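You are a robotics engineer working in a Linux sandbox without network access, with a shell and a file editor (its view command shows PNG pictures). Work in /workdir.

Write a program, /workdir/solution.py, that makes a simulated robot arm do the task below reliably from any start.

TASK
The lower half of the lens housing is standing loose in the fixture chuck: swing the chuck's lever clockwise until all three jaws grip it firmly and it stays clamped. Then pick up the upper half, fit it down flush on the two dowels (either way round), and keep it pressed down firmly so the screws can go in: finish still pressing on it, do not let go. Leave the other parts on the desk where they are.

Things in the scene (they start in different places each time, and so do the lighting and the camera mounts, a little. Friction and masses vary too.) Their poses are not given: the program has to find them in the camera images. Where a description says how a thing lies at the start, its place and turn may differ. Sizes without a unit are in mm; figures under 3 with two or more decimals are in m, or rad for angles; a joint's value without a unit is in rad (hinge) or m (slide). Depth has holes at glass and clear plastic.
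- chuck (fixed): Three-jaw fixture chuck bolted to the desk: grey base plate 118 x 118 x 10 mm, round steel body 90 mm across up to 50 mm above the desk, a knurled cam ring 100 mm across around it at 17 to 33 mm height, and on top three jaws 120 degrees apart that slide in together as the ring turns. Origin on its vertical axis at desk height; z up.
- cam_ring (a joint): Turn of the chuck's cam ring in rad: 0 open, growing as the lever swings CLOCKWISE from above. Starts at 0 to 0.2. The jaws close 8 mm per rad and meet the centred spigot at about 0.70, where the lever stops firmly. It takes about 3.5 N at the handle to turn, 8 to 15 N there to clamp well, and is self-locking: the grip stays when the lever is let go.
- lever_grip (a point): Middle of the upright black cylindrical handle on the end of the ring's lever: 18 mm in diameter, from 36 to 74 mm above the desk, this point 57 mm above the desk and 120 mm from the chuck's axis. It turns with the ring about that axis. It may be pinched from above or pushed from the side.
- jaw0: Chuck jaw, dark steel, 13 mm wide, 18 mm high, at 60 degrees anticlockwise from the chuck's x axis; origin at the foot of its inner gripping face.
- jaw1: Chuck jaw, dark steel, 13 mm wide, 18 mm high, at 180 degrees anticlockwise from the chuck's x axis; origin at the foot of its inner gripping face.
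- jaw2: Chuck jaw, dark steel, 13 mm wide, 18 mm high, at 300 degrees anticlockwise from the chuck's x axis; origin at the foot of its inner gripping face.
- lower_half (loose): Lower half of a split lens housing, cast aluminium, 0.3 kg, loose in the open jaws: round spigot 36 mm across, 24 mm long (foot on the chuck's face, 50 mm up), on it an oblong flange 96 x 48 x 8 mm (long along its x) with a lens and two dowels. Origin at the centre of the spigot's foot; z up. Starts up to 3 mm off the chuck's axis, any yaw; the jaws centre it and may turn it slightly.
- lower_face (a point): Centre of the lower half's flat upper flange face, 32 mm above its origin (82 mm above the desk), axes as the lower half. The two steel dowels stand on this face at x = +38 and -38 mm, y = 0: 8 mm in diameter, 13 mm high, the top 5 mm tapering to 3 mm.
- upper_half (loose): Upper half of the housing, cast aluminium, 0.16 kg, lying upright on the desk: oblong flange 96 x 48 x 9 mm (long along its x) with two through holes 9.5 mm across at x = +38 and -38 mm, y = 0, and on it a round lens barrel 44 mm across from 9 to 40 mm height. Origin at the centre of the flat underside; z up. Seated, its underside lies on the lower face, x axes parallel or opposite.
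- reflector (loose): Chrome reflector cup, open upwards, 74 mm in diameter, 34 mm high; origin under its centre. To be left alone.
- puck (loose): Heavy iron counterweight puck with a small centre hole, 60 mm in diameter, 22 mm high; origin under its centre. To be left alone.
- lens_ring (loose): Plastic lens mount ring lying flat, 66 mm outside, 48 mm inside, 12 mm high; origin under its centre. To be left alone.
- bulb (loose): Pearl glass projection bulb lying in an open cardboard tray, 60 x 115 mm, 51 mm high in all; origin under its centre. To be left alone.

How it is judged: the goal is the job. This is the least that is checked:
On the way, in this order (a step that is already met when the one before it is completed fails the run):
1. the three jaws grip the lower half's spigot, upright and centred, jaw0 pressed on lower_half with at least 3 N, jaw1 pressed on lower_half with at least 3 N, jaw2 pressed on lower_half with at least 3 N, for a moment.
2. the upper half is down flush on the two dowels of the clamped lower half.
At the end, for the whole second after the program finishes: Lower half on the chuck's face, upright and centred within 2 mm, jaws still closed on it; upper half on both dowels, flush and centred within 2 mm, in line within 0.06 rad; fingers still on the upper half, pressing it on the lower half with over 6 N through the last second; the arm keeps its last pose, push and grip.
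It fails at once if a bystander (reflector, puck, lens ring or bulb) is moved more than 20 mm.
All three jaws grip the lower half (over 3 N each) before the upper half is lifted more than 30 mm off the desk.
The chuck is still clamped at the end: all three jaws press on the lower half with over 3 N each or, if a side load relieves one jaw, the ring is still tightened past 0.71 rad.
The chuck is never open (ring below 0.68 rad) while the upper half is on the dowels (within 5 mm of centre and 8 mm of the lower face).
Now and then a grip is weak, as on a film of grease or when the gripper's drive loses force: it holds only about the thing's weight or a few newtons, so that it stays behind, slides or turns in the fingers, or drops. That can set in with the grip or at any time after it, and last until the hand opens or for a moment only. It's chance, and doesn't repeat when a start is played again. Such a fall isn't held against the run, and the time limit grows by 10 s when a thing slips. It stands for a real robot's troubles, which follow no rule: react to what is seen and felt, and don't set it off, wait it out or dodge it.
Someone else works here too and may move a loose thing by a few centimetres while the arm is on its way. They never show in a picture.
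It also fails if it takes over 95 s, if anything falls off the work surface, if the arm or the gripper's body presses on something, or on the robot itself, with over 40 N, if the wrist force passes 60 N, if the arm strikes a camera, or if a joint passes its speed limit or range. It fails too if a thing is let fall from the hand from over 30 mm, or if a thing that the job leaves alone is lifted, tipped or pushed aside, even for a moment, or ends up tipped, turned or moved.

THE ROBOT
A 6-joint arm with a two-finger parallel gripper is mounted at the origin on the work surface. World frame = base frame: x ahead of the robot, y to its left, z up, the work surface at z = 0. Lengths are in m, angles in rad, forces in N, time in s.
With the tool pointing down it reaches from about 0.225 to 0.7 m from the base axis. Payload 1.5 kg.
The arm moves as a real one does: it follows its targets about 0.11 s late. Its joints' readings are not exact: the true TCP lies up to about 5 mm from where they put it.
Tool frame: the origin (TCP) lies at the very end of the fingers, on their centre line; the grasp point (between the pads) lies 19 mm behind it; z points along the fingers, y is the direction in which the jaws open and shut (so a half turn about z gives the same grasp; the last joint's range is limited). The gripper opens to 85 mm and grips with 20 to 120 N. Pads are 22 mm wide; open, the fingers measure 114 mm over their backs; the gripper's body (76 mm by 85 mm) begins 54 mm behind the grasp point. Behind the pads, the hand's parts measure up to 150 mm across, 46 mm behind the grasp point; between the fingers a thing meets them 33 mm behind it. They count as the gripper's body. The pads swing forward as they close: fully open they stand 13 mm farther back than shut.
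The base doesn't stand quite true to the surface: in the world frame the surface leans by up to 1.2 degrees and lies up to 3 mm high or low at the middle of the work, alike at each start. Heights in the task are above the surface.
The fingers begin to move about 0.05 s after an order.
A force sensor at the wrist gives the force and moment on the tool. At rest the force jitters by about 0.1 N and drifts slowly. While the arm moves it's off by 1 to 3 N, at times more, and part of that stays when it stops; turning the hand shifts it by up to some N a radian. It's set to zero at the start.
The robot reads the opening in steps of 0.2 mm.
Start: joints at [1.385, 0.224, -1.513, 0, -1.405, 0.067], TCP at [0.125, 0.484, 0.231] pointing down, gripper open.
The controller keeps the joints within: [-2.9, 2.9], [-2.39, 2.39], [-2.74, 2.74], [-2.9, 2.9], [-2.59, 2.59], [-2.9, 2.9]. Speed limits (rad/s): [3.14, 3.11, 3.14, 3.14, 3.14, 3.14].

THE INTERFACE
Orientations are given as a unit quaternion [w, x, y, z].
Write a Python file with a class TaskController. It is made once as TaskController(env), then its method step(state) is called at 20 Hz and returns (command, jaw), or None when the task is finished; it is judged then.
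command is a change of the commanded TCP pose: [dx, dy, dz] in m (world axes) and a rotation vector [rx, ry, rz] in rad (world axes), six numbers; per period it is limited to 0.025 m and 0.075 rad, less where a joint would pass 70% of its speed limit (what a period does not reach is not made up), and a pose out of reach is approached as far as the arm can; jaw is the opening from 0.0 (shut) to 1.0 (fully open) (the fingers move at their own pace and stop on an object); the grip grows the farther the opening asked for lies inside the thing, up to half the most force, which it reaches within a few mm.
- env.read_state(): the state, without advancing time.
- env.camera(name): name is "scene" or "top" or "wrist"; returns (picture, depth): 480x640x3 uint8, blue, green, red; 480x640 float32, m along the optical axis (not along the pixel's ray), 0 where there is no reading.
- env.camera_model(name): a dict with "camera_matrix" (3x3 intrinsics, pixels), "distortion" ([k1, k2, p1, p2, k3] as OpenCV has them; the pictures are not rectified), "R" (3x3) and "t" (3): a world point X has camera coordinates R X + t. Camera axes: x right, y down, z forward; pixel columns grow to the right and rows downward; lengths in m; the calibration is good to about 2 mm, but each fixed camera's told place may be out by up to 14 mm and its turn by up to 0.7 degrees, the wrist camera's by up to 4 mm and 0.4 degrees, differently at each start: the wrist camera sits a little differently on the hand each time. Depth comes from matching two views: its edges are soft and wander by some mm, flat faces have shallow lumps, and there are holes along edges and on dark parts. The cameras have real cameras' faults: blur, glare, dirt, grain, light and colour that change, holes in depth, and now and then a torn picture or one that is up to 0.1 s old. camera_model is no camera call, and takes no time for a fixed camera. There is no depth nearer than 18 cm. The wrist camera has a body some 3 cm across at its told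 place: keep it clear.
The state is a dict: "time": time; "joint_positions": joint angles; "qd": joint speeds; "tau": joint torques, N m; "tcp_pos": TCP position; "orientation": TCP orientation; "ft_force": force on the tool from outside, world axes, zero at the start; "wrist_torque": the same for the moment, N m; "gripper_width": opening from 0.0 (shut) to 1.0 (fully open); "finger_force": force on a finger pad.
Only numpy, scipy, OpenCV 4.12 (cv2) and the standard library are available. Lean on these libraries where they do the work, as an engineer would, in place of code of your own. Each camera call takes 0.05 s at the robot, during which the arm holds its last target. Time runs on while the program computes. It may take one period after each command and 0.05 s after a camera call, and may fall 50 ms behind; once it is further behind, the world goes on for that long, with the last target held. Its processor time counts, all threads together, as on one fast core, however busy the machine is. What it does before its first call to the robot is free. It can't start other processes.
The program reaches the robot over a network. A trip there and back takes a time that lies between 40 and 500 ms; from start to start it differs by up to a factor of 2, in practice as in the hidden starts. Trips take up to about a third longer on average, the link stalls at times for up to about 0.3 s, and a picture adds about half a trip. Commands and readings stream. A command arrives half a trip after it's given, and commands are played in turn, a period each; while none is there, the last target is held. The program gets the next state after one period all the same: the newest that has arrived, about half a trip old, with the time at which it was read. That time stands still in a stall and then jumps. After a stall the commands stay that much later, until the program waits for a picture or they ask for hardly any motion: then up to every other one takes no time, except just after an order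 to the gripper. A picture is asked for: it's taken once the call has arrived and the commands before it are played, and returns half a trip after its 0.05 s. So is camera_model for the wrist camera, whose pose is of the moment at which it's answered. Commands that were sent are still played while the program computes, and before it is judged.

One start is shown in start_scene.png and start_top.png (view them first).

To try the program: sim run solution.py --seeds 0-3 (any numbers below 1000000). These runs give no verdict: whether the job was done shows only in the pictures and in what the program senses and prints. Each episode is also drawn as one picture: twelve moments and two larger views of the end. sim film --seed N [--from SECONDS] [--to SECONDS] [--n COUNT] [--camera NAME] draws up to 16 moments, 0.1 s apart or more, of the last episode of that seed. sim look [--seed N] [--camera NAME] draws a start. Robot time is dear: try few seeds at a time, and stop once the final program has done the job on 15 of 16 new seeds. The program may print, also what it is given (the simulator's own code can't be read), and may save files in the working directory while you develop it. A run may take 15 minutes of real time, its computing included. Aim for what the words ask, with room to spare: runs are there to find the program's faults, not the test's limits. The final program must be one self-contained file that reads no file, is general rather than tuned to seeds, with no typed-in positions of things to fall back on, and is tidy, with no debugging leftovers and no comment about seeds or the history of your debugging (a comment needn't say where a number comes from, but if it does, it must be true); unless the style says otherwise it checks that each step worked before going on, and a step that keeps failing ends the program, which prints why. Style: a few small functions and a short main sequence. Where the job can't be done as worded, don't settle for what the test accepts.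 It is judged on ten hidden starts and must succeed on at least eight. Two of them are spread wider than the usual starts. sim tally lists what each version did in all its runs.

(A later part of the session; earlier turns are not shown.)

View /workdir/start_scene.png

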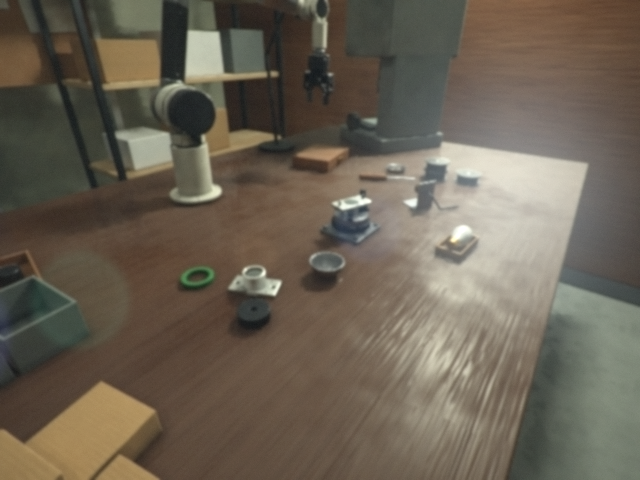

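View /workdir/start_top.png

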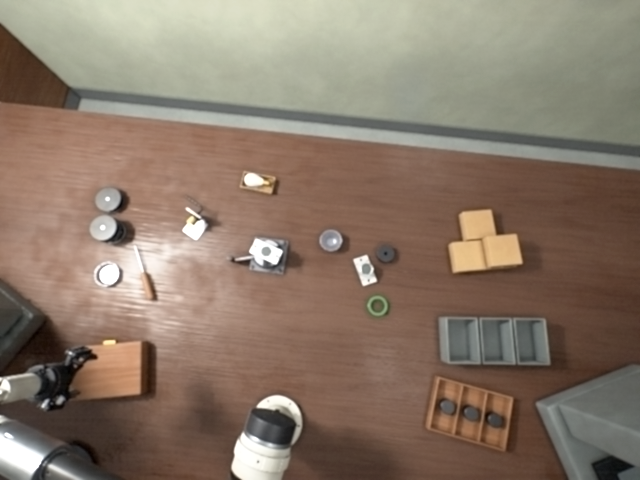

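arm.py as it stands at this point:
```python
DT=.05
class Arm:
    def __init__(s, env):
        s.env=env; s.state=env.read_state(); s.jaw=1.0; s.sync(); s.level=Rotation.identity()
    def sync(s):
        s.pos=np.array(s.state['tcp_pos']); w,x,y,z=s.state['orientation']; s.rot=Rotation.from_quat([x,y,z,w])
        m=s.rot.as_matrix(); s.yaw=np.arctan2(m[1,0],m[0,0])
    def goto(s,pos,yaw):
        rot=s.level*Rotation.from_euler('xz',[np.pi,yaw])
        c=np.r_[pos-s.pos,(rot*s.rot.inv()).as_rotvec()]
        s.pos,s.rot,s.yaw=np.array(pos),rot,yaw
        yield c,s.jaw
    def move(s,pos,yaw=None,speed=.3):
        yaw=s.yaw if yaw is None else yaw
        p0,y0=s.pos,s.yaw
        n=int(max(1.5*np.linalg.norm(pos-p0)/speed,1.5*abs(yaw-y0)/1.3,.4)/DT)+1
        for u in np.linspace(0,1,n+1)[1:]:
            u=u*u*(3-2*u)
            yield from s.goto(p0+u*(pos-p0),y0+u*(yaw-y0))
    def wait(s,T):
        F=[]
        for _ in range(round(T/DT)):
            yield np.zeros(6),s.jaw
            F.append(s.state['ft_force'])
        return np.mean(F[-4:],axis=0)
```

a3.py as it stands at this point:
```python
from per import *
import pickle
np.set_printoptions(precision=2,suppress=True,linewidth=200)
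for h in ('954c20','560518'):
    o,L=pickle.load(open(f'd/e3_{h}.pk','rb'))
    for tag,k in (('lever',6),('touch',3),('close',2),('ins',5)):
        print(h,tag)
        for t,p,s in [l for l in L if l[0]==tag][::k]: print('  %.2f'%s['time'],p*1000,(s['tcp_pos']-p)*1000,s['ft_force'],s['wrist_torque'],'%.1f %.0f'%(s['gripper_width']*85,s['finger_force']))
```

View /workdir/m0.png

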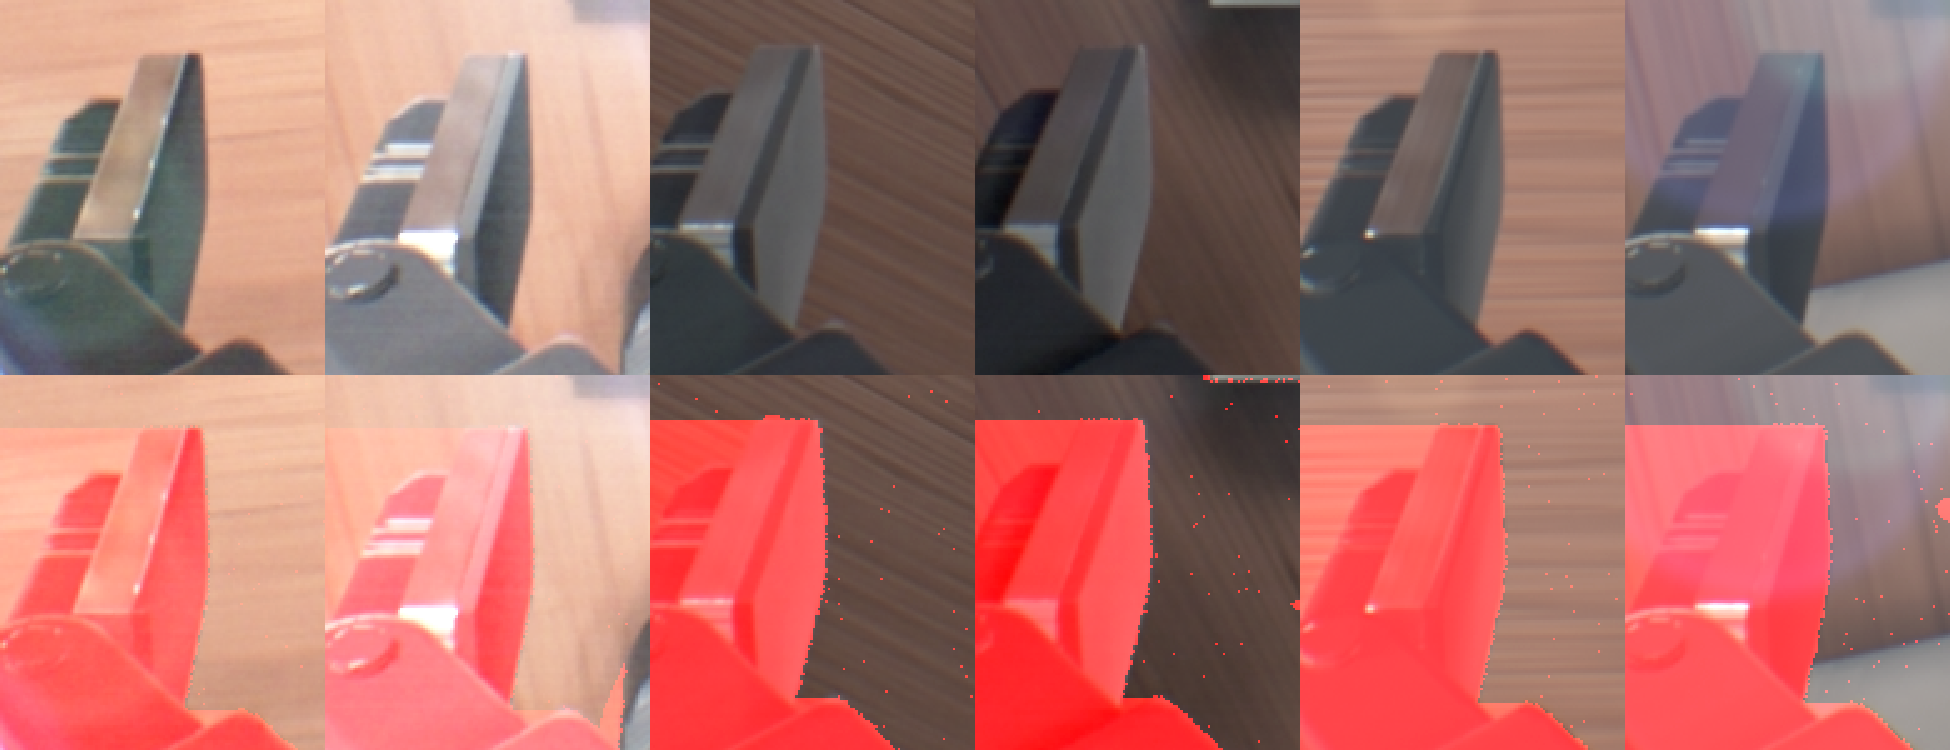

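```bash
cd /workdir; cat > solution.py <<'E'
"""Clamp the lower housing half in the chuck, fit the upper half on its dowels and hold it down.

Things are found in depth, where both lenses show as round holes and a held part, being too near
to measure, shows as a silhouette. The upper half is gripped by its barrel with the fingertips on
its flange, so that they bear on it directly when pressing. Motions are generators that yield one
command per period. Lengths are in m; heights are above the desk.
"""
from collections import namedtuple

import cv2
import numpy as np
from scipy.ndimage import distance_transform_edt, map_coordinates
from scipy.optimize import least_squares, minimize
from scipy.spatial.transform import Rotation

PERIOD = 0.05
TRIES = 4
WORK_CENTRE, WORK_REACH = np.array([0.35, 0.0, 0.0]), 0.55   # covers the arm's reach ahead

HALF_LENGTH, HALF_WIDTH, FLANGE_THICKNESS = 0.048, 0.024, 0.009
FACE_HEIGHT, DOWEL_HEIGHT, BARREL_HEIGHT = 0.082, 0.013, 0.040
LOWER_LENS, UPPER_LENS = 0.013, 0.018                        # radii
LEVER_RADIUS, HANDLE_RADIUS, HANDLE_TOP = 0.120, 0.009, 0.074

FULL_OPENING, LEVER_OPENING, BARREL_OPENING, GRIP_OPENING = 0.085, 0.040, 0.058, 0.034
OPEN_PAD_SETBACK = 0.013    # fully open pads end this far behind the TCP
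PAD_SWING = 0.0027          # the pads advance this far from BARREL_OPENING on to the barrel
LEAD = 0.003                # feeling its way, the target runs at most this far ahead of the arm
CARRY_CLEARANCE = 0.035     # of the carried part over the lower face
SEAT_TOLERANCE = 0.0025
CLAMP_FORCE, PRESS_FORCE = 12.0, (13.0, 28.0)

# A flange's top centre, the direction of its short side, and the desk's normal there.
Flange = namedtuple("Flange", "pos yaw up")
# How the held part sits: ahead of the TCP, its underside below the TCP, turned from the hand.
Hold = namedtuple("Hold", "ahead below turn")


class StepFailed(Exception):
    """A step's check did not pass."""


def heading(angle):
    return np.array([np.cos(angle), np.sin(angle), 0.0])


def bearing(vector):
    return np.arctan2(vector[1], vector[0])


def wrap(angle, near, period=2 * np.pi):
    return near + (angle - near + period / 2) % period - period / 2


# ------------------------------------------------------------------------------------- vision

class View:
    """One depth picture: its holes, the desk's plane, and each pixel's height above that."""

    def __init__(self, depth, model):
        self.K, self.R, self.t = (np.array(model[key]) for key in ("camera_matrix", "R", "t"))
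        self.hole = depth <= 0
        v, u = np.indices(depth.shape)
        rays = np.dstack([u, v, np.ones_like(u)]) @ np.linalg.inv(self.K).T
        points = (rays * depth[..., None] - self.t) @ self.R
        self.plane = fit_desk(points[::6, ::6][~self.hole[::6, ::6]])
        self.up = np.append(-self.plane[:2], 1.0)
        self.height = points @ self.up - self.plane[2]
        self.height[self.hole] = np.nan

    def point(self, xy, height):
        return np.array([xy[0], xy[1], self.plane @ [xy[0], xy[1], 1] + height])

    def pixels(self, points):
        """Rows and columns at which world points appear."""
        u, v, w = self.K @ (points @ self.R.T + self.t).T
        return np.array([v / w, u / w])

    def sample(self, image, points):
        return map_coordinates(image, self.pixels(points), order=1, mode="nearest")

    def between(self, low, high):
        return ((self.height > low) & (self.height < high)).astype(np.float32)

    def plan(self, image, centre, height, reach, cell):
        """The image redrawn to scale on a level plane, with x across and y down."""
        half = round(reach / cell)
        corner = self.point(centre[:2] - cell * half, height)
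        axes = cell * np.array([[1, 0], [0, 1], self.plane[:2]])
        to_image = self.K @ np.c_[self.R @ axes, self.R @ corner + self.t]
        return cv2.warpPerspective(image.astype(np.float32), to_image, (2 * half + 1,) * 2,
                                   flags=cv2.INTER_LINEAR | cv2.WARP_INVERSE_MAP)


def fit_desk(points):
    """Coefficients of the desk's plane z = a x + b y + c."""
    near_work = np.linalg.norm(points - WORK_CENTRE, axis=1) < WORK_REACH
    points = points[near_work & (np.abs(points[:, 2]) < 0.03)]
    if len(points) < 200:
        raise StepFailed("the desk is not in view")
    terms, z = np.c_[points[:, :2], np.ones(len(points))], points[:, 2]
    plane = np.array([0, 0, np.median(z)])
    for band in (0.012, 0.006, 0.004, 0.003):
        on_desk = np.abs(terms @ plane - z) < band
        plane = np.linalg.lstsq(terms[on_desk], z[on_desk], rcond=None)[0]
    return plane


def ring_mean(image, inner, outer, cell):
    half = int(outer / cell) + 1
    radius = np.hypot(*np.mgrid[-half:half + 1, -half:half + 1]) * cell
    kernel = ((radius >= inner) & (radius <= outer)).astype(np.float32)
    return cv2.filter2D(image, -1, kernel / kernel.sum())


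def find_lens(view, radius, height, rim, centre, reach, cell):
    """Score (0 to 1) and place of the best round hole in depth with a rim in the given heights."""
    hole = view.plan(view.hole, centre, height, reach, cell)
    raised = view.plan(view.between(*rim), centre, height, reach, cell)
    score = ring_mean(hole, 0, radius, cell) * ring_mean(raised, radius, radius + 0.005, cell)
    _, best, _, at = cv2.minMaxLoc(score)
    return best, view.point(centre[:2] + (np.array(at) - len(score) // 2) * cell, height)


def find_lower_lens(view, centre, reach, cell):
    rim = (FACE_HEIGHT - 0.012, FACE_HEIGHT + 0.012)
    score, lens = find_lens(view, LOWER_LENS, FACE_HEIGHT, rim, centre, reach, cell)
    if score < 0.35:
        raise StepFailed("the lower half is not in view")
    return lens


def find_upper_lens(view, centre, reach, cell):
    """The upper half's lens, and the height of what it stands on: the desk or the lower half."""
    found = [(*find_lens(view, UPPER_LENS, base + BARREL_HEIGHT, (base + 0.016, base + 0.058),
                         centre, reach, cell), base) for base in (0.0, FACE_HEIGHT)]
    score, lens, base = max(found, key=lambda item: item[0])
    if score < 0.3:
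        raise StepFailed("the upper half is not in view")
    return lens, base


def find_lever(view, axis):
    """The direction from the chuck's axis in which both the lever's bar and its handle show."""
    angles = np.arange(0, 2 * np.pi, 0.01)
    spokes = np.array([heading(angle) for angle in angles])
    bar = view.between(0.012, 0.040)
    handle = cv2.GaussianBlur(view.between(0.040, HANDLE_TOP + 0.010), (0, 0), 2)
    score = np.mean([view.sample(bar, view.point(axis, 0.030) + radius * spokes)
                     for radius in np.linspace(0.065, 0.105, 9)], axis=0)
    score += view.sample(handle, view.point(axis, HANDLE_TOP - 0.005) + LEVER_RADIUS * spokes)
    score = np.convolve(np.tile(score, 3), np.hanning(15) / 7, "same")[len(score):-len(score)]
    if score.max() < 0.6:
        raise StepFailed("the lever is not in view")
    return wrap(angles[score.argmax()], bearing(axis))


def outline(margin):
    """Points round a flange's edge, set out by a margin; the long sides lie along y."""
    along, across = np.linspace(-0.045, 0.045, 46), np.linspace(-0.021, 0.021, 22)
    half = np.r_[np.c_[np.full(46, HALF_WIDTH + margin), along],
                 np.c_[across, np.full(22, HALF_LENGTH + margin)]]
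    return np.c_[np.r_[half, -half], np.zeros(2 * len(half))]


def fit_flange(view, lens, low, high):
    """Fit the outline of the flange under a lens; its top lies between the two heights."""
    around = view.plan(view.height, lens, (low + high) / 2, 0.042, 0.002)
    around = around[(around > low) & (around < high)]
    if around.size < 100:
        raise StepFailed("no flange shows round the lens")
    height = np.median(around)
    step = (view.height > height - 0.0045).astype(np.float32) - (view.height < height - 0.0045)
    step = cv2.GaussianBlur(step, (0, 0), 1.5)

    def misfit(pose, margin):
        frame = tilt(view.up) * Rotation.from_euler("z", pose[2])
        inner, outer = (view.sample(step, view.point(pose, height) + frame.apply(outline(side)))
                        for side in (-margin, margin))
        return np.mean(outer - inner)

    pose = min(([*lens[:2], yaw] for yaw in np.arange(0, np.pi, 0.05)),
               key=lambda pose: misfit(pose, 0.004))
    for margin in (0.003, 0.0012):
        simplex = pose + np.r_[np.zeros((1, 3)), np.diag([margin, margin, 20 * margin])]
        fit = minimize(misfit, pose, (margin,), "Nelder-Mead",
                       options={"initial_simplex": simplex, "xatol": 3e-4, "fatol": 2e-3})
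        pose = fit.x
    if fit.fun > -0.5:
        raise StepFailed("the flange's outline does not fit")
    return Flange(view.point(pose, height), wrap(pose[2], bearing(pose), np.pi), view.up)


def fit_upper(view, centre, reach):
    lens, base = find_upper_lens(view, centre, reach, 0.001)
    return fit_flange(view, lens, base + 0.005, base + 0.025)


def silhouette_distance(view):
    """Signed distance in pixels from the edge of the largest hole: the hand and what it holds."""
    hole = cv2.morphologyEx(view.hole.astype(np.uint8), cv2.MORPH_OPEN, np.ones((5, 5), np.uint8))
    _, labels, stats, _ = cv2.connectedComponentsWithStats(hole)
    inside = labels == 1 + stats[1:, cv2.CC_STAT_AREA].argmax()
    return np.where(inside, 0.5 - distance_transform_edt(inside),
                    distance_transform_edt(~inside) - 0.5)


def camera_side_error(view, pos, rot):
    """How far along the tool's y an open pad's tip appears from where it is."""
    distance = silhouette_distance(view)
    tip = np.array([[x, -FULL_OPENING / 2, -OPEN_PAD_SETBACK] for x in np.linspace(-0.005, 0.005, 11)])
    fit = least_squares(lambda y: view.sample(distance, pos + rot.apply(tip + [0, y[0], 0])),
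                        [0.0], loss="soft_l1", x_scale=0.001)
    if abs(fit.x[0]) > 0.007 or np.median(np.abs(fit.fun)) > 1.5:
        raise StepFailed("the finger's edge does not show clearly")
    return fit.x[0]


def fit_hold(view, pos, rot, below):
    """Fit the held flange's near lower edge and right end to the silhouette.

    The pads centre the part along the tool's y. The left end lies in the depth's shadow.
    """
    distance = silhouette_distance(view)
    edges = np.array([[HALF_WIDTH, y, 0] for y in np.linspace(-0.044, 0.044, 30)]
                     + [[x, HALF_LENGTH, -FLANGE_THICKNESS] for x in np.linspace(0.004, 0.022, 15)])

    def misfit(hold):
        in_hand = Rotation.from_euler("z", -hold[2]).apply(edges) + [hold[0], 0, hold[1]]
        return view.sample(distance, pos + rot.apply(in_hand))

    fits = [least_squares(misfit, [0, below + slide, turn], loss="cauchy", x_scale=[0.001, 0.001, 0.02])
            for slide in (0, 0.012) for turn in (-0.2, 0, 0.2)]
    fit = min(fits, key=lambda fit: fit.cost)
    hold = Hold(*fit.x)
    if np.mean(np.abs(fit.fun) < 2) < 0.7 or abs(hold.ahead) > 0.012 or hold.below < below - 0.004:
        raise StepFailed("the part does not sit square in the fingers")
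    return hold


# ------------------------------------------------------------------------------------- motion

def tilt(up):
    return Rotation.from_rotvec([-up[1], up[0], 0])


class Arm:
    """Keeps the commanded pose of the downward hand, and takes pictures."""

    def __init__(self, env):
        self.env, self.state = env, env.read_state()
        self.opening, self.up, self.camera_error = FULL_OPENING, np.array([0.0, 0.0, 1.0]), 0.0
        self.pos, self.rot = self.measured_pose()
        self.yaw = bearing(self.rot.apply([1, 0, 0]))
        self.home = self.pos, self.yaw
        self.rest_force = self.state["ft_force"]

    def measured_pose(self):
        w, x, y, z = self.state["orientation"]
        return np.array(self.state["tcp_pos"]), Rotation.from_quat([x, y, z, w])

    @property
    def tcp(self):
        return np.array(self.state["tcp_pos"])

    @property
    def force(self):
        return np.array(self.state["ft_force"]) - self.rest_force

    @property
    def holding(self):
        return 0.039 < self.state["gripper_width"] * FULL_OPENING < 0.048

    def command(self, pos):
        rot = tilt(self.up) * Rotation.from_euler("xz", [np.pi, self.yaw])
        change = np.r_[pos - self.pos, (rot * self.rot.inv()).as_rotvec()]
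        self.pos, self.rot = pos, rot
        return change, self.opening / FULL_OPENING

    def move(self, pos, yaw=None, up=None, speed=0.35):
        start = np.r_[self.pos, self.yaw, self.up]
        way = np.r_[pos, self.yaw if yaw is None else yaw, self.up if up is None else up] - start
        length = np.linalg.norm(way[:3])
        duration = max(1.5 * length / speed, 1.5 * abs(way[3]) / 1.3, 3 * np.sqrt(length), 0.2)
        for u in np.linspace(0, 1, int(duration / PERIOD) + 2)[1:]:
            now = start + way * u * u * (3 - 2 * u)
            self.yaw, self.up = now[3], now[4:]
            yield self.command(now[:3])

    def rise_to(self, z):
        if z > self.pos[2]:
            yield from self.move(self.pos + (z - self.pos[2]) * self.up, speed=0.2)

    def wait(self, duration):
        """Hold still; returns the mean force at the end."""
        forces = []
        for _ in range(round(duration / PERIOD)):
            yield self.command(self.pos)
            forces.append(self.force)
        return np.mean(forces[-4:], axis=0)

    def settle(self):
        """Wait until the arm is seen to have arrived, and zero the force there."""
        for _ in range(30):
            if np.linalg.norm(self.tcp - self.pos) < 0.0012:
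                break
            yield self.command(self.pos)
        self.rest_force = self.rest_force + (yield from self.wait(0.2))

    def feel_down(self, distance, force):
        """Creep down until the given force is met; returns whether it was."""
        start, sent = self.pos, 0.0
        for _ in range(round((distance / 0.003 + 2) / PERIOD)):
            gone = (start - self.tcp) @ self.up
            if self.force @ self.up > force:
                return True
            if gone > distance - 0.001:
                return False
            sent = max(sent, min(sent + 0.01 * PERIOD, gone + LEAD, distance))
            yield self.command(start - sent * self.up)
        raise StepFailed("the arm does not follow")

    def look(self, camera, interpret):
        """Take pictures at rest until one can be interpreted."""
        yield from self.wait(0.3)
        for tries_left in reversed(range(3)):
            depth, model = self.env.camera(camera)[1], dict(self.env.camera_model(camera))
            self.state = self.env.read_state()
            self.pos, self.rot = self.measured_pose()
            if camera == "wrist":
                model["t"] = model["t"] + model["R"] @ self.rot.apply([0, self.camera_error, 0])
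            try:
                return interpret(View(depth, model))
            except StepFailed:
                if not tries_left:
                    raise


# --------------------------------------------------------------------------------------- steps

def survey(view):
    """From the top camera: the chuck's axis, its lever's direction and the upper half's lens."""
    axis = find_lower_lens(view, WORK_CENTRE, WORK_REACH, 0.003)
    return axis, find_lever(view, axis), find_upper_lens(view, WORK_CENTRE, WORK_REACH, 0.003)[0]


def inspect_chuck(arm, axis, lever):
    """Measure the chuck and its lever from near by, and the wrist camera against the fingers."""
    def interpret(view):
        error = camera_side_error(view, arm.pos, arm.rot)
        centre = find_lower_lens(view, axis, 0.06, 0.001)
        return error, centre, find_lever(view, centre), view.up

    yaw = wrap(lever - np.pi / 2, bearing(axis), np.pi)
    arm.opening = FULL_OPENING
    yield from arm.move(axis + 0.04 * heading(lever) - 0.03 * heading(yaw) + 0.13 * arm.up, yaw)
    error, axis, lever, up = yield from arm.look("wrist", interpret)
    arm.camera_error += error
    return axis - arm.rot.apply([0, error, 0]), lever, up


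def swing_lever(arm, axis, lever, up):
    """Straddle the handle and push it clockwise with one pad until the chuck is tight."""
    def beside(angle, height):
        return axis + tilt(up).apply(LEVER_RADIUS * heading(angle) + [0, 0, height - FACE_HEIGHT])

    def push(force, angle):
        return -force @ heading(angle - np.pi / 2)

    height, yaw = 0.056, wrap(lever - 0.45, bearing(axis), np.pi)
    slack = (LEVER_OPENING / 2 - HANDLE_RADIUS) * heading(lever - 0.45 - np.pi / 2)
    arm.opening = LEVER_OPENING
    yield from arm.move(beside(lever, 0.12), yaw, up)
    yield from arm.move(beside(lever, HANDLE_TOP + 0.006))
    yield from arm.settle()
    if (yield from arm.feel_down(0.014, 6.0)):
        raise StepFailed("the fingers landed on the handle")
    yield from arm.move(beside(lever, height))
    yield from arm.move(beside(lever, height) + slack, speed=0.03)

    swung, goal = 0.0, CLAMP_FORCE - 1
    for _ in range(TRIES):
        while swung < 0.42 or push(arm.force, lever - swung) < goal:
            if swung > 0.95 or np.linalg.norm(arm.force) > 28:
                raise StepFailed(f"the lever did not stop as it should, {swung:.2f} rad on")
            swung += (0.03 if swung < 0.42 else 0.009) * PERIOD / LEVER_RADIUS
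            yield arm.command(beside(lever - swung, height) + slack)
        force = push((yield from arm.wait(0.7)), lever - swung)
        if force > CLAMP_FORCE:
            print(f"clamped with {force:.1f} N after {swung:.2f} rad")
            yield from arm.move(beside(lever - swung, height), speed=0.05)
            return
        goal = CLAMP_FORCE
    raise StepFailed("the lever does not tighten")


def clamp(arm, axis, lever):
    for tries_left in reversed(range(2)):
        try:
            axis, lever, up = yield from inspect_chuck(arm, axis, lever)
            yield from swing_lever(arm, axis, lever, up)
            yield from arm.rise_to(axis[2] + 0.04)
            return axis
        except StepFailed as failure:
            if not tries_left:
                raise
            print(f"trying the chuck again: {failure}")
            yield from arm.rise_to(axis[2] + 0.04)


def measure_face(arm, axis):
    """The lower half's face, seen with the hand turned as it will be for fitting."""
    def interpret(view):
        lens = find_lower_lens(view, axis, 0.04, 0.001)
        return fit_flange(view, lens, FACE_HEIGHT - 0.005, FACE_HEIGHT + 0.005)

    arm.opening = FULL_OPENING
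    yield from arm.move(axis - 0.02 * heading(arm.yaw) + 0.09 * arm.up)
    return (yield from arm.look("wrist", interpret))


def locate_upper(arm, guess):
    """Find the upper half from high up, then again from just above it, in case it was moved."""
    arm.opening = FULL_OPENING
    if guess is None:
        yield from arm.move(*arm.home)
        guess, _ = yield from arm.look(
            "top", lambda view: find_upper_lens(view, WORK_CENTRE, WORK_REACH, 0.003))
    yaw = np.clip(arm.yaw, bearing(guess) - 0.8, bearing(guess) + 0.8)
    yield from arm.move(guess - 0.03 * heading(yaw) + 0.13 * arm.up, yaw)
    upper = yield from arm.look("wrist", lambda view: fit_upper(view, guess, 0.12))
    for _ in range(TRIES):
        seen = upper
        yield from arm.move(seen.pos - 0.005 * heading(seen.yaw) + 0.085 * seen.up, seen.yaw, seen.up)
        upper = yield from arm.look("wrist", lambda view: fit_upper(view, seen.pos, 0.08))
        upper = upper._replace(yaw=wrap(upper.yaw, seen.yaw, np.pi))
        if np.linalg.norm(upper.pos - seen.pos) < 0.012:
            return upper
    raise StepFailed("the upper half does not lie still")


def close_on_barrel(arm, top):
    """Touch the flange, whose top is expected at `top`, and grip the barrel just above it.

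    Returns how far below the TCP the part's underside is when the fingertips rest on the flange.
    """
    yield from arm.move(top + 0.002 * arm.up, speed=0.06)
    yield from arm.settle()
    if not (yield from arm.feel_down(0.014, 3.0)):
        raise StepFailed("the fingertips did not meet the flange")
    gripping = arm.pos + ((arm.tcp - arm.pos) @ arm.up + PAD_SWING) * arm.up
    yield from arm.move(gripping + 0.0005 * arm.up)
    yield from arm.wait(0.2)
    arm.opening = GRIP_OPENING
    for _ in range(30):
        yield arm.command(arm.pos)
        if arm.holding and arm.state["finger_force"] > 30:
            yield from arm.wait(0.15)
            return (gripping - top) @ arm.up + FLANGE_THICKNESS
    arm.opening = BARREL_OPENING
    yield from arm.wait(0.5)
    raise StepFailed("no firm grip on the barrel")


def grasp(arm, upper):
    arm.opening = BARREL_OPENING
    barrel_top = upper.pos + (BARREL_HEIGHT - FLANGE_THICKNESS) * upper.up
    yield from arm.move(barrel_top + 0.002 * upper.up, upper.yaw, upper.up)
    yield from arm.settle()
    if (yield from arm.feel_down(0.013, 5.0)):
        raise StepFailed("the fingers landed on the barrel")
    return (yield from close_on_barrel(arm, upper.pos))


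def check_hold(arm, below):
    def interpret(view):
        if not arm.holding:
            raise StepFailed("the upper half is no longer in the fingers")
        return fit_hold(view, arm.pos, arm.rot, below)

    return (yield from arm.look("wrist", interpret))


def lift(arm, face, below):
    yield from arm.rise_to(face.pos[2] + CARRY_CLEARANCE + below)
    hold = yield from check_hold(arm, below)
    if hold.below > below + 0.005:
        raise StepFailed("the upper half slid in the fingers")
    return hold


def seat(face, hold, shift=(0.0, 0.0)):
    """The TCP's place and the hand's yaw that put the held part on the face."""
    yaw = face.yaw - hold.turn
    offset = (shift[0] - hold.ahead) * heading(yaw) + shift[1] * heading(yaw + np.pi / 2)
    return face.pos + tilt(face.up).apply(offset) + hold.below * face.up, yaw


def fit_on_dowels(arm, face, hold, below):
    """Lower the part on to the dowels; if it stops short, lift it and try a little to one side."""
    for shift in 0.0025 * np.array([(0, 0), (0, 0), (1, 0), (-1, 0), (0, 1), (0, -1)]):
        pos, yaw = seat(face, hold, shift)
        yield from arm.move(pos + CARRY_CLEARANCE * face.up, yaw, face.up, speed=0.25)
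        hold = yield from check_hold(arm, below)
        pos, yaw = seat(face, hold, shift)
        yield from arm.move(pos + (DOWEL_HEIGHT + 0.004) * face.up, yaw)
        yield from arm.settle()
        touched = yield from arm.feel_down(DOWEL_HEIGHT + 0.009 + max(hold.below - below, 0), 10.0)
        if not (touched and arm.holding):
            raise StepFailed("the upper half was lost over the dowels")
        gap = (arm.tcp - face.pos) @ face.up - below
        if gap < SEAT_TOLERANCE:
            return
        if gap < hold.below - below + SEAT_TOLERANCE:
            print("seated, but slid in the fingers: gripping it lower")
            arm.opening = BARREL_OPENING
            yield from arm.wait(0.3)
            yield from close_on_barrel(arm, pos + (FLANGE_THICKNESS - hold.below) * face.up)
            return
        print(f"stopped {1000 * gap:.1f} mm short of the face")
        yield from arm.rise_to(pos[2] + DOWEL_HEIGHT + 0.006)
    raise StepFailed("the upper half does not go on the dowels")


def press(arm, face, below):
    """Bring the downward force into its range, and check that it stays there with the part flush."""
    yield from arm.feel_down(0.008, 8.0)
    yield arm.command(arm.pos + ((arm.tcp - arm.pos) @ arm.up - 0.0025) * arm.up)
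    steady = 0
    for _ in range(10):
        force = (yield from arm.wait(0.6)) @ arm.up
        gap = (arm.tcp - face.pos) @ face.up - below
        if abs(gap) > SEAT_TOLERANCE or not arm.holding:
            raise StepFailed(f"the upper half is not held flush: {1000 * gap:.1f} mm off")
        steady = steady + 1 if PRESS_FORCE[0] < force < PRESS_FORCE[1] else 0
        if steady == 2:
            print(f"pressing with {force:.1f} N, {1000 * gap:.1f} mm from the expected height")
            return
        if not steady:
            yield arm.command(arm.pos + np.sign(force - PRESS_FORCE[0]) * 0.0008 * arm.up)
    raise StepFailed("the pressing force does not settle")


def let_go(arm, face, upper):
    """After a failed step: stand the part where it came from if it is still held, and rise."""
    clear = face.pos[2] + CARRY_CLEARANCE + 0.02
    if arm.opening == GRIP_OPENING and arm.holding:
        yield from arm.rise_to(clear)
        yield from arm.move(upper.pos + (arm.pos - upper.pos)[2] * upper.up, upper.yaw, upper.up)
        yield from arm.move(upper.pos + 0.032 * upper.up, speed=0.15)
        yield from arm.settle()
        yield from arm.feel_down(0.038, 3.0)
    arm.opening = BARREL_OPENING
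    yield from arm.wait(0.3)
    yield from arm.rise_to(max(clear, arm.pos[2] + 0.03))


def assemble(arm, face, guess):
    for tries_left in reversed(range(TRIES)):
        upper = None
        try:
            upper = yield from locate_upper(arm, guess)
            below = yield from grasp(arm, upper)
            if np.linalg.norm(upper.pos - FLANGE_THICKNESS * face.up - face.pos) > 0.005:
                hold = yield from lift(arm, face, below)
                yield from fit_on_dowels(arm, face, hold, below)
            yield from press(arm, face, below)
            return
        except StepFailed as failure:
            if not tries_left:
                raise
            print(f"trying the upper half again: {failure}")
            yield from let_go(arm, face, upper)
            guess = None if upper is None else np.append(arm.pos[:2], face.pos[2])


def job(arm):
    try:
        axis, lever, upper_lens = yield from arm.look("top", survey)
        axis = yield from clamp(arm, axis, lever)
        face = yield from measure_face(arm, axis)
        yield from assemble(arm, face, upper_lens)
    except StepFailed as failure:
        print(f"giving up: {failure}")


class TaskController:
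    def __init__(self, env):
        self.arm = Arm(env)
        self.commands = job(self.arm)

    def step(self, state):
        self.arm.state = state
        return next(self.commands, None)
E
cat > a5.py <<'E'
from solution import *
import pickle,time,glob
np.set_printoptions(precision=2,suppress=True,linewidth=200)
def pose(s):
    w,x,y,z=s['orientation']; return s['tcp_pos'],Rotation.from_quat([x,y,z,w])
for h in ('954c20','560518','b4d6a0'):
    o,L=pickle.load(open(f'd/e3_{h}.pk','rb')); print(h)
    e=0
    def V(n):
        m=dict(o[n][2]); m['t']=m['t']+m['R']@pose(o[n][3])[1].apply([0,e,0]); return View(o[n][1],m)
    ax,lv,up=survey(V('top'))
    es=[camera_side_error(V(n),*pose(o[n][3])) for n in('chuck','upper1')]; print('err',np.array(es)*1e3); e=es[0]
    for n in ('chuck','lower'):
        t=time.time();v=V(n); l=find_lower_lens(v,ax,.06,.001); f=fit_flange(v,l,.077,.087); print(n,l*1e3,f.pos*1e3,np.degrees(f.yaw),f.up*57,time.time()-t)
    print('lever',lv,find_lever(V('chuck'),l))
    for n in ('upper0','upper1'):
        t=time.time();u=fit_upper(V(n),up,.12); print(n,u.pos*1e3,np.degrees(u.yaw),time.time()-t)
    touch=[s for t,p,s in L if t=='touch' and s['ft_force'][2]>3][0]['tcp_pos']
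    below=(touch-u.pos)[2]+PAD_SWING+.009; print('below',below*1e3)
    for n in ('held1','held2','held3'):
        t=time.time();H=fit_hold(V(n),*pose(o[n][3]),below); print(n,np.array(H)*[1e3,1e3,57.3],time.time()-t)
    p,y=seat(f,H); P,R=pose(o['held4'][3]); print('final err in tool',R.inv().apply(P-p)*1e3,np.degrees(bearing(R.apply([1,0,0]))-y),'gap',((P-f.pos)[2]-below)*1e3)
for f in sorted(glob.glob('d/top_*')):
    for o in pickle.load(open(f,'rb'))[:1]: t=time.time(); print(*survey(View(*o[1:])),time.time()-t)
E
OMP_NUM_THREADS=1 python3 a5.py
```

```text
954c20
err [1.96 1.98]
chuck [525.    42.    82.53] [526.64  43.44  82.77] -78.29115277747987 [-0.37 -0.08 57.  ] 0.060784101486206055
lower [526.    44.    82.12] [526.35  43.13  82.33] -78.08646384478249 [-0.76  0.06 57.  ] 0.05763125419616699
lever 1.4400000000000004 1.4200000000000008
upper0 [ 492.44 -229.23    7.61] -98.85296558567232 0.06411981582641602
upper1 [ 493.09 -231.55    6.82] -97.88536717219336 0.06994795799255371
below 8.493484748796632
held1 [-1.65  6.02  0.7 ] 0.06710076332092285
held2 [-1.73  5.93  0.76] 0.07275938987731934
Traceback (most recent call last):
  File "/workdir/a5.py", line 21, in <module>
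    t=time.time();H=fit_hold(V(n),*pose(o[n][3]),below); print(n,np.array(H)*[1e3,1e3,57.3],time.time()-t)
                    ~~~~~~~~^^^^^^^^^^^^^^^^^^^^^^^^^^^
  File "/workdir/solution.py", line 237, in fit_hold
    raise StepFailed("the part does not sit square in the fingers")
solution.StepFailed: the part does not sit square in the fingers
```

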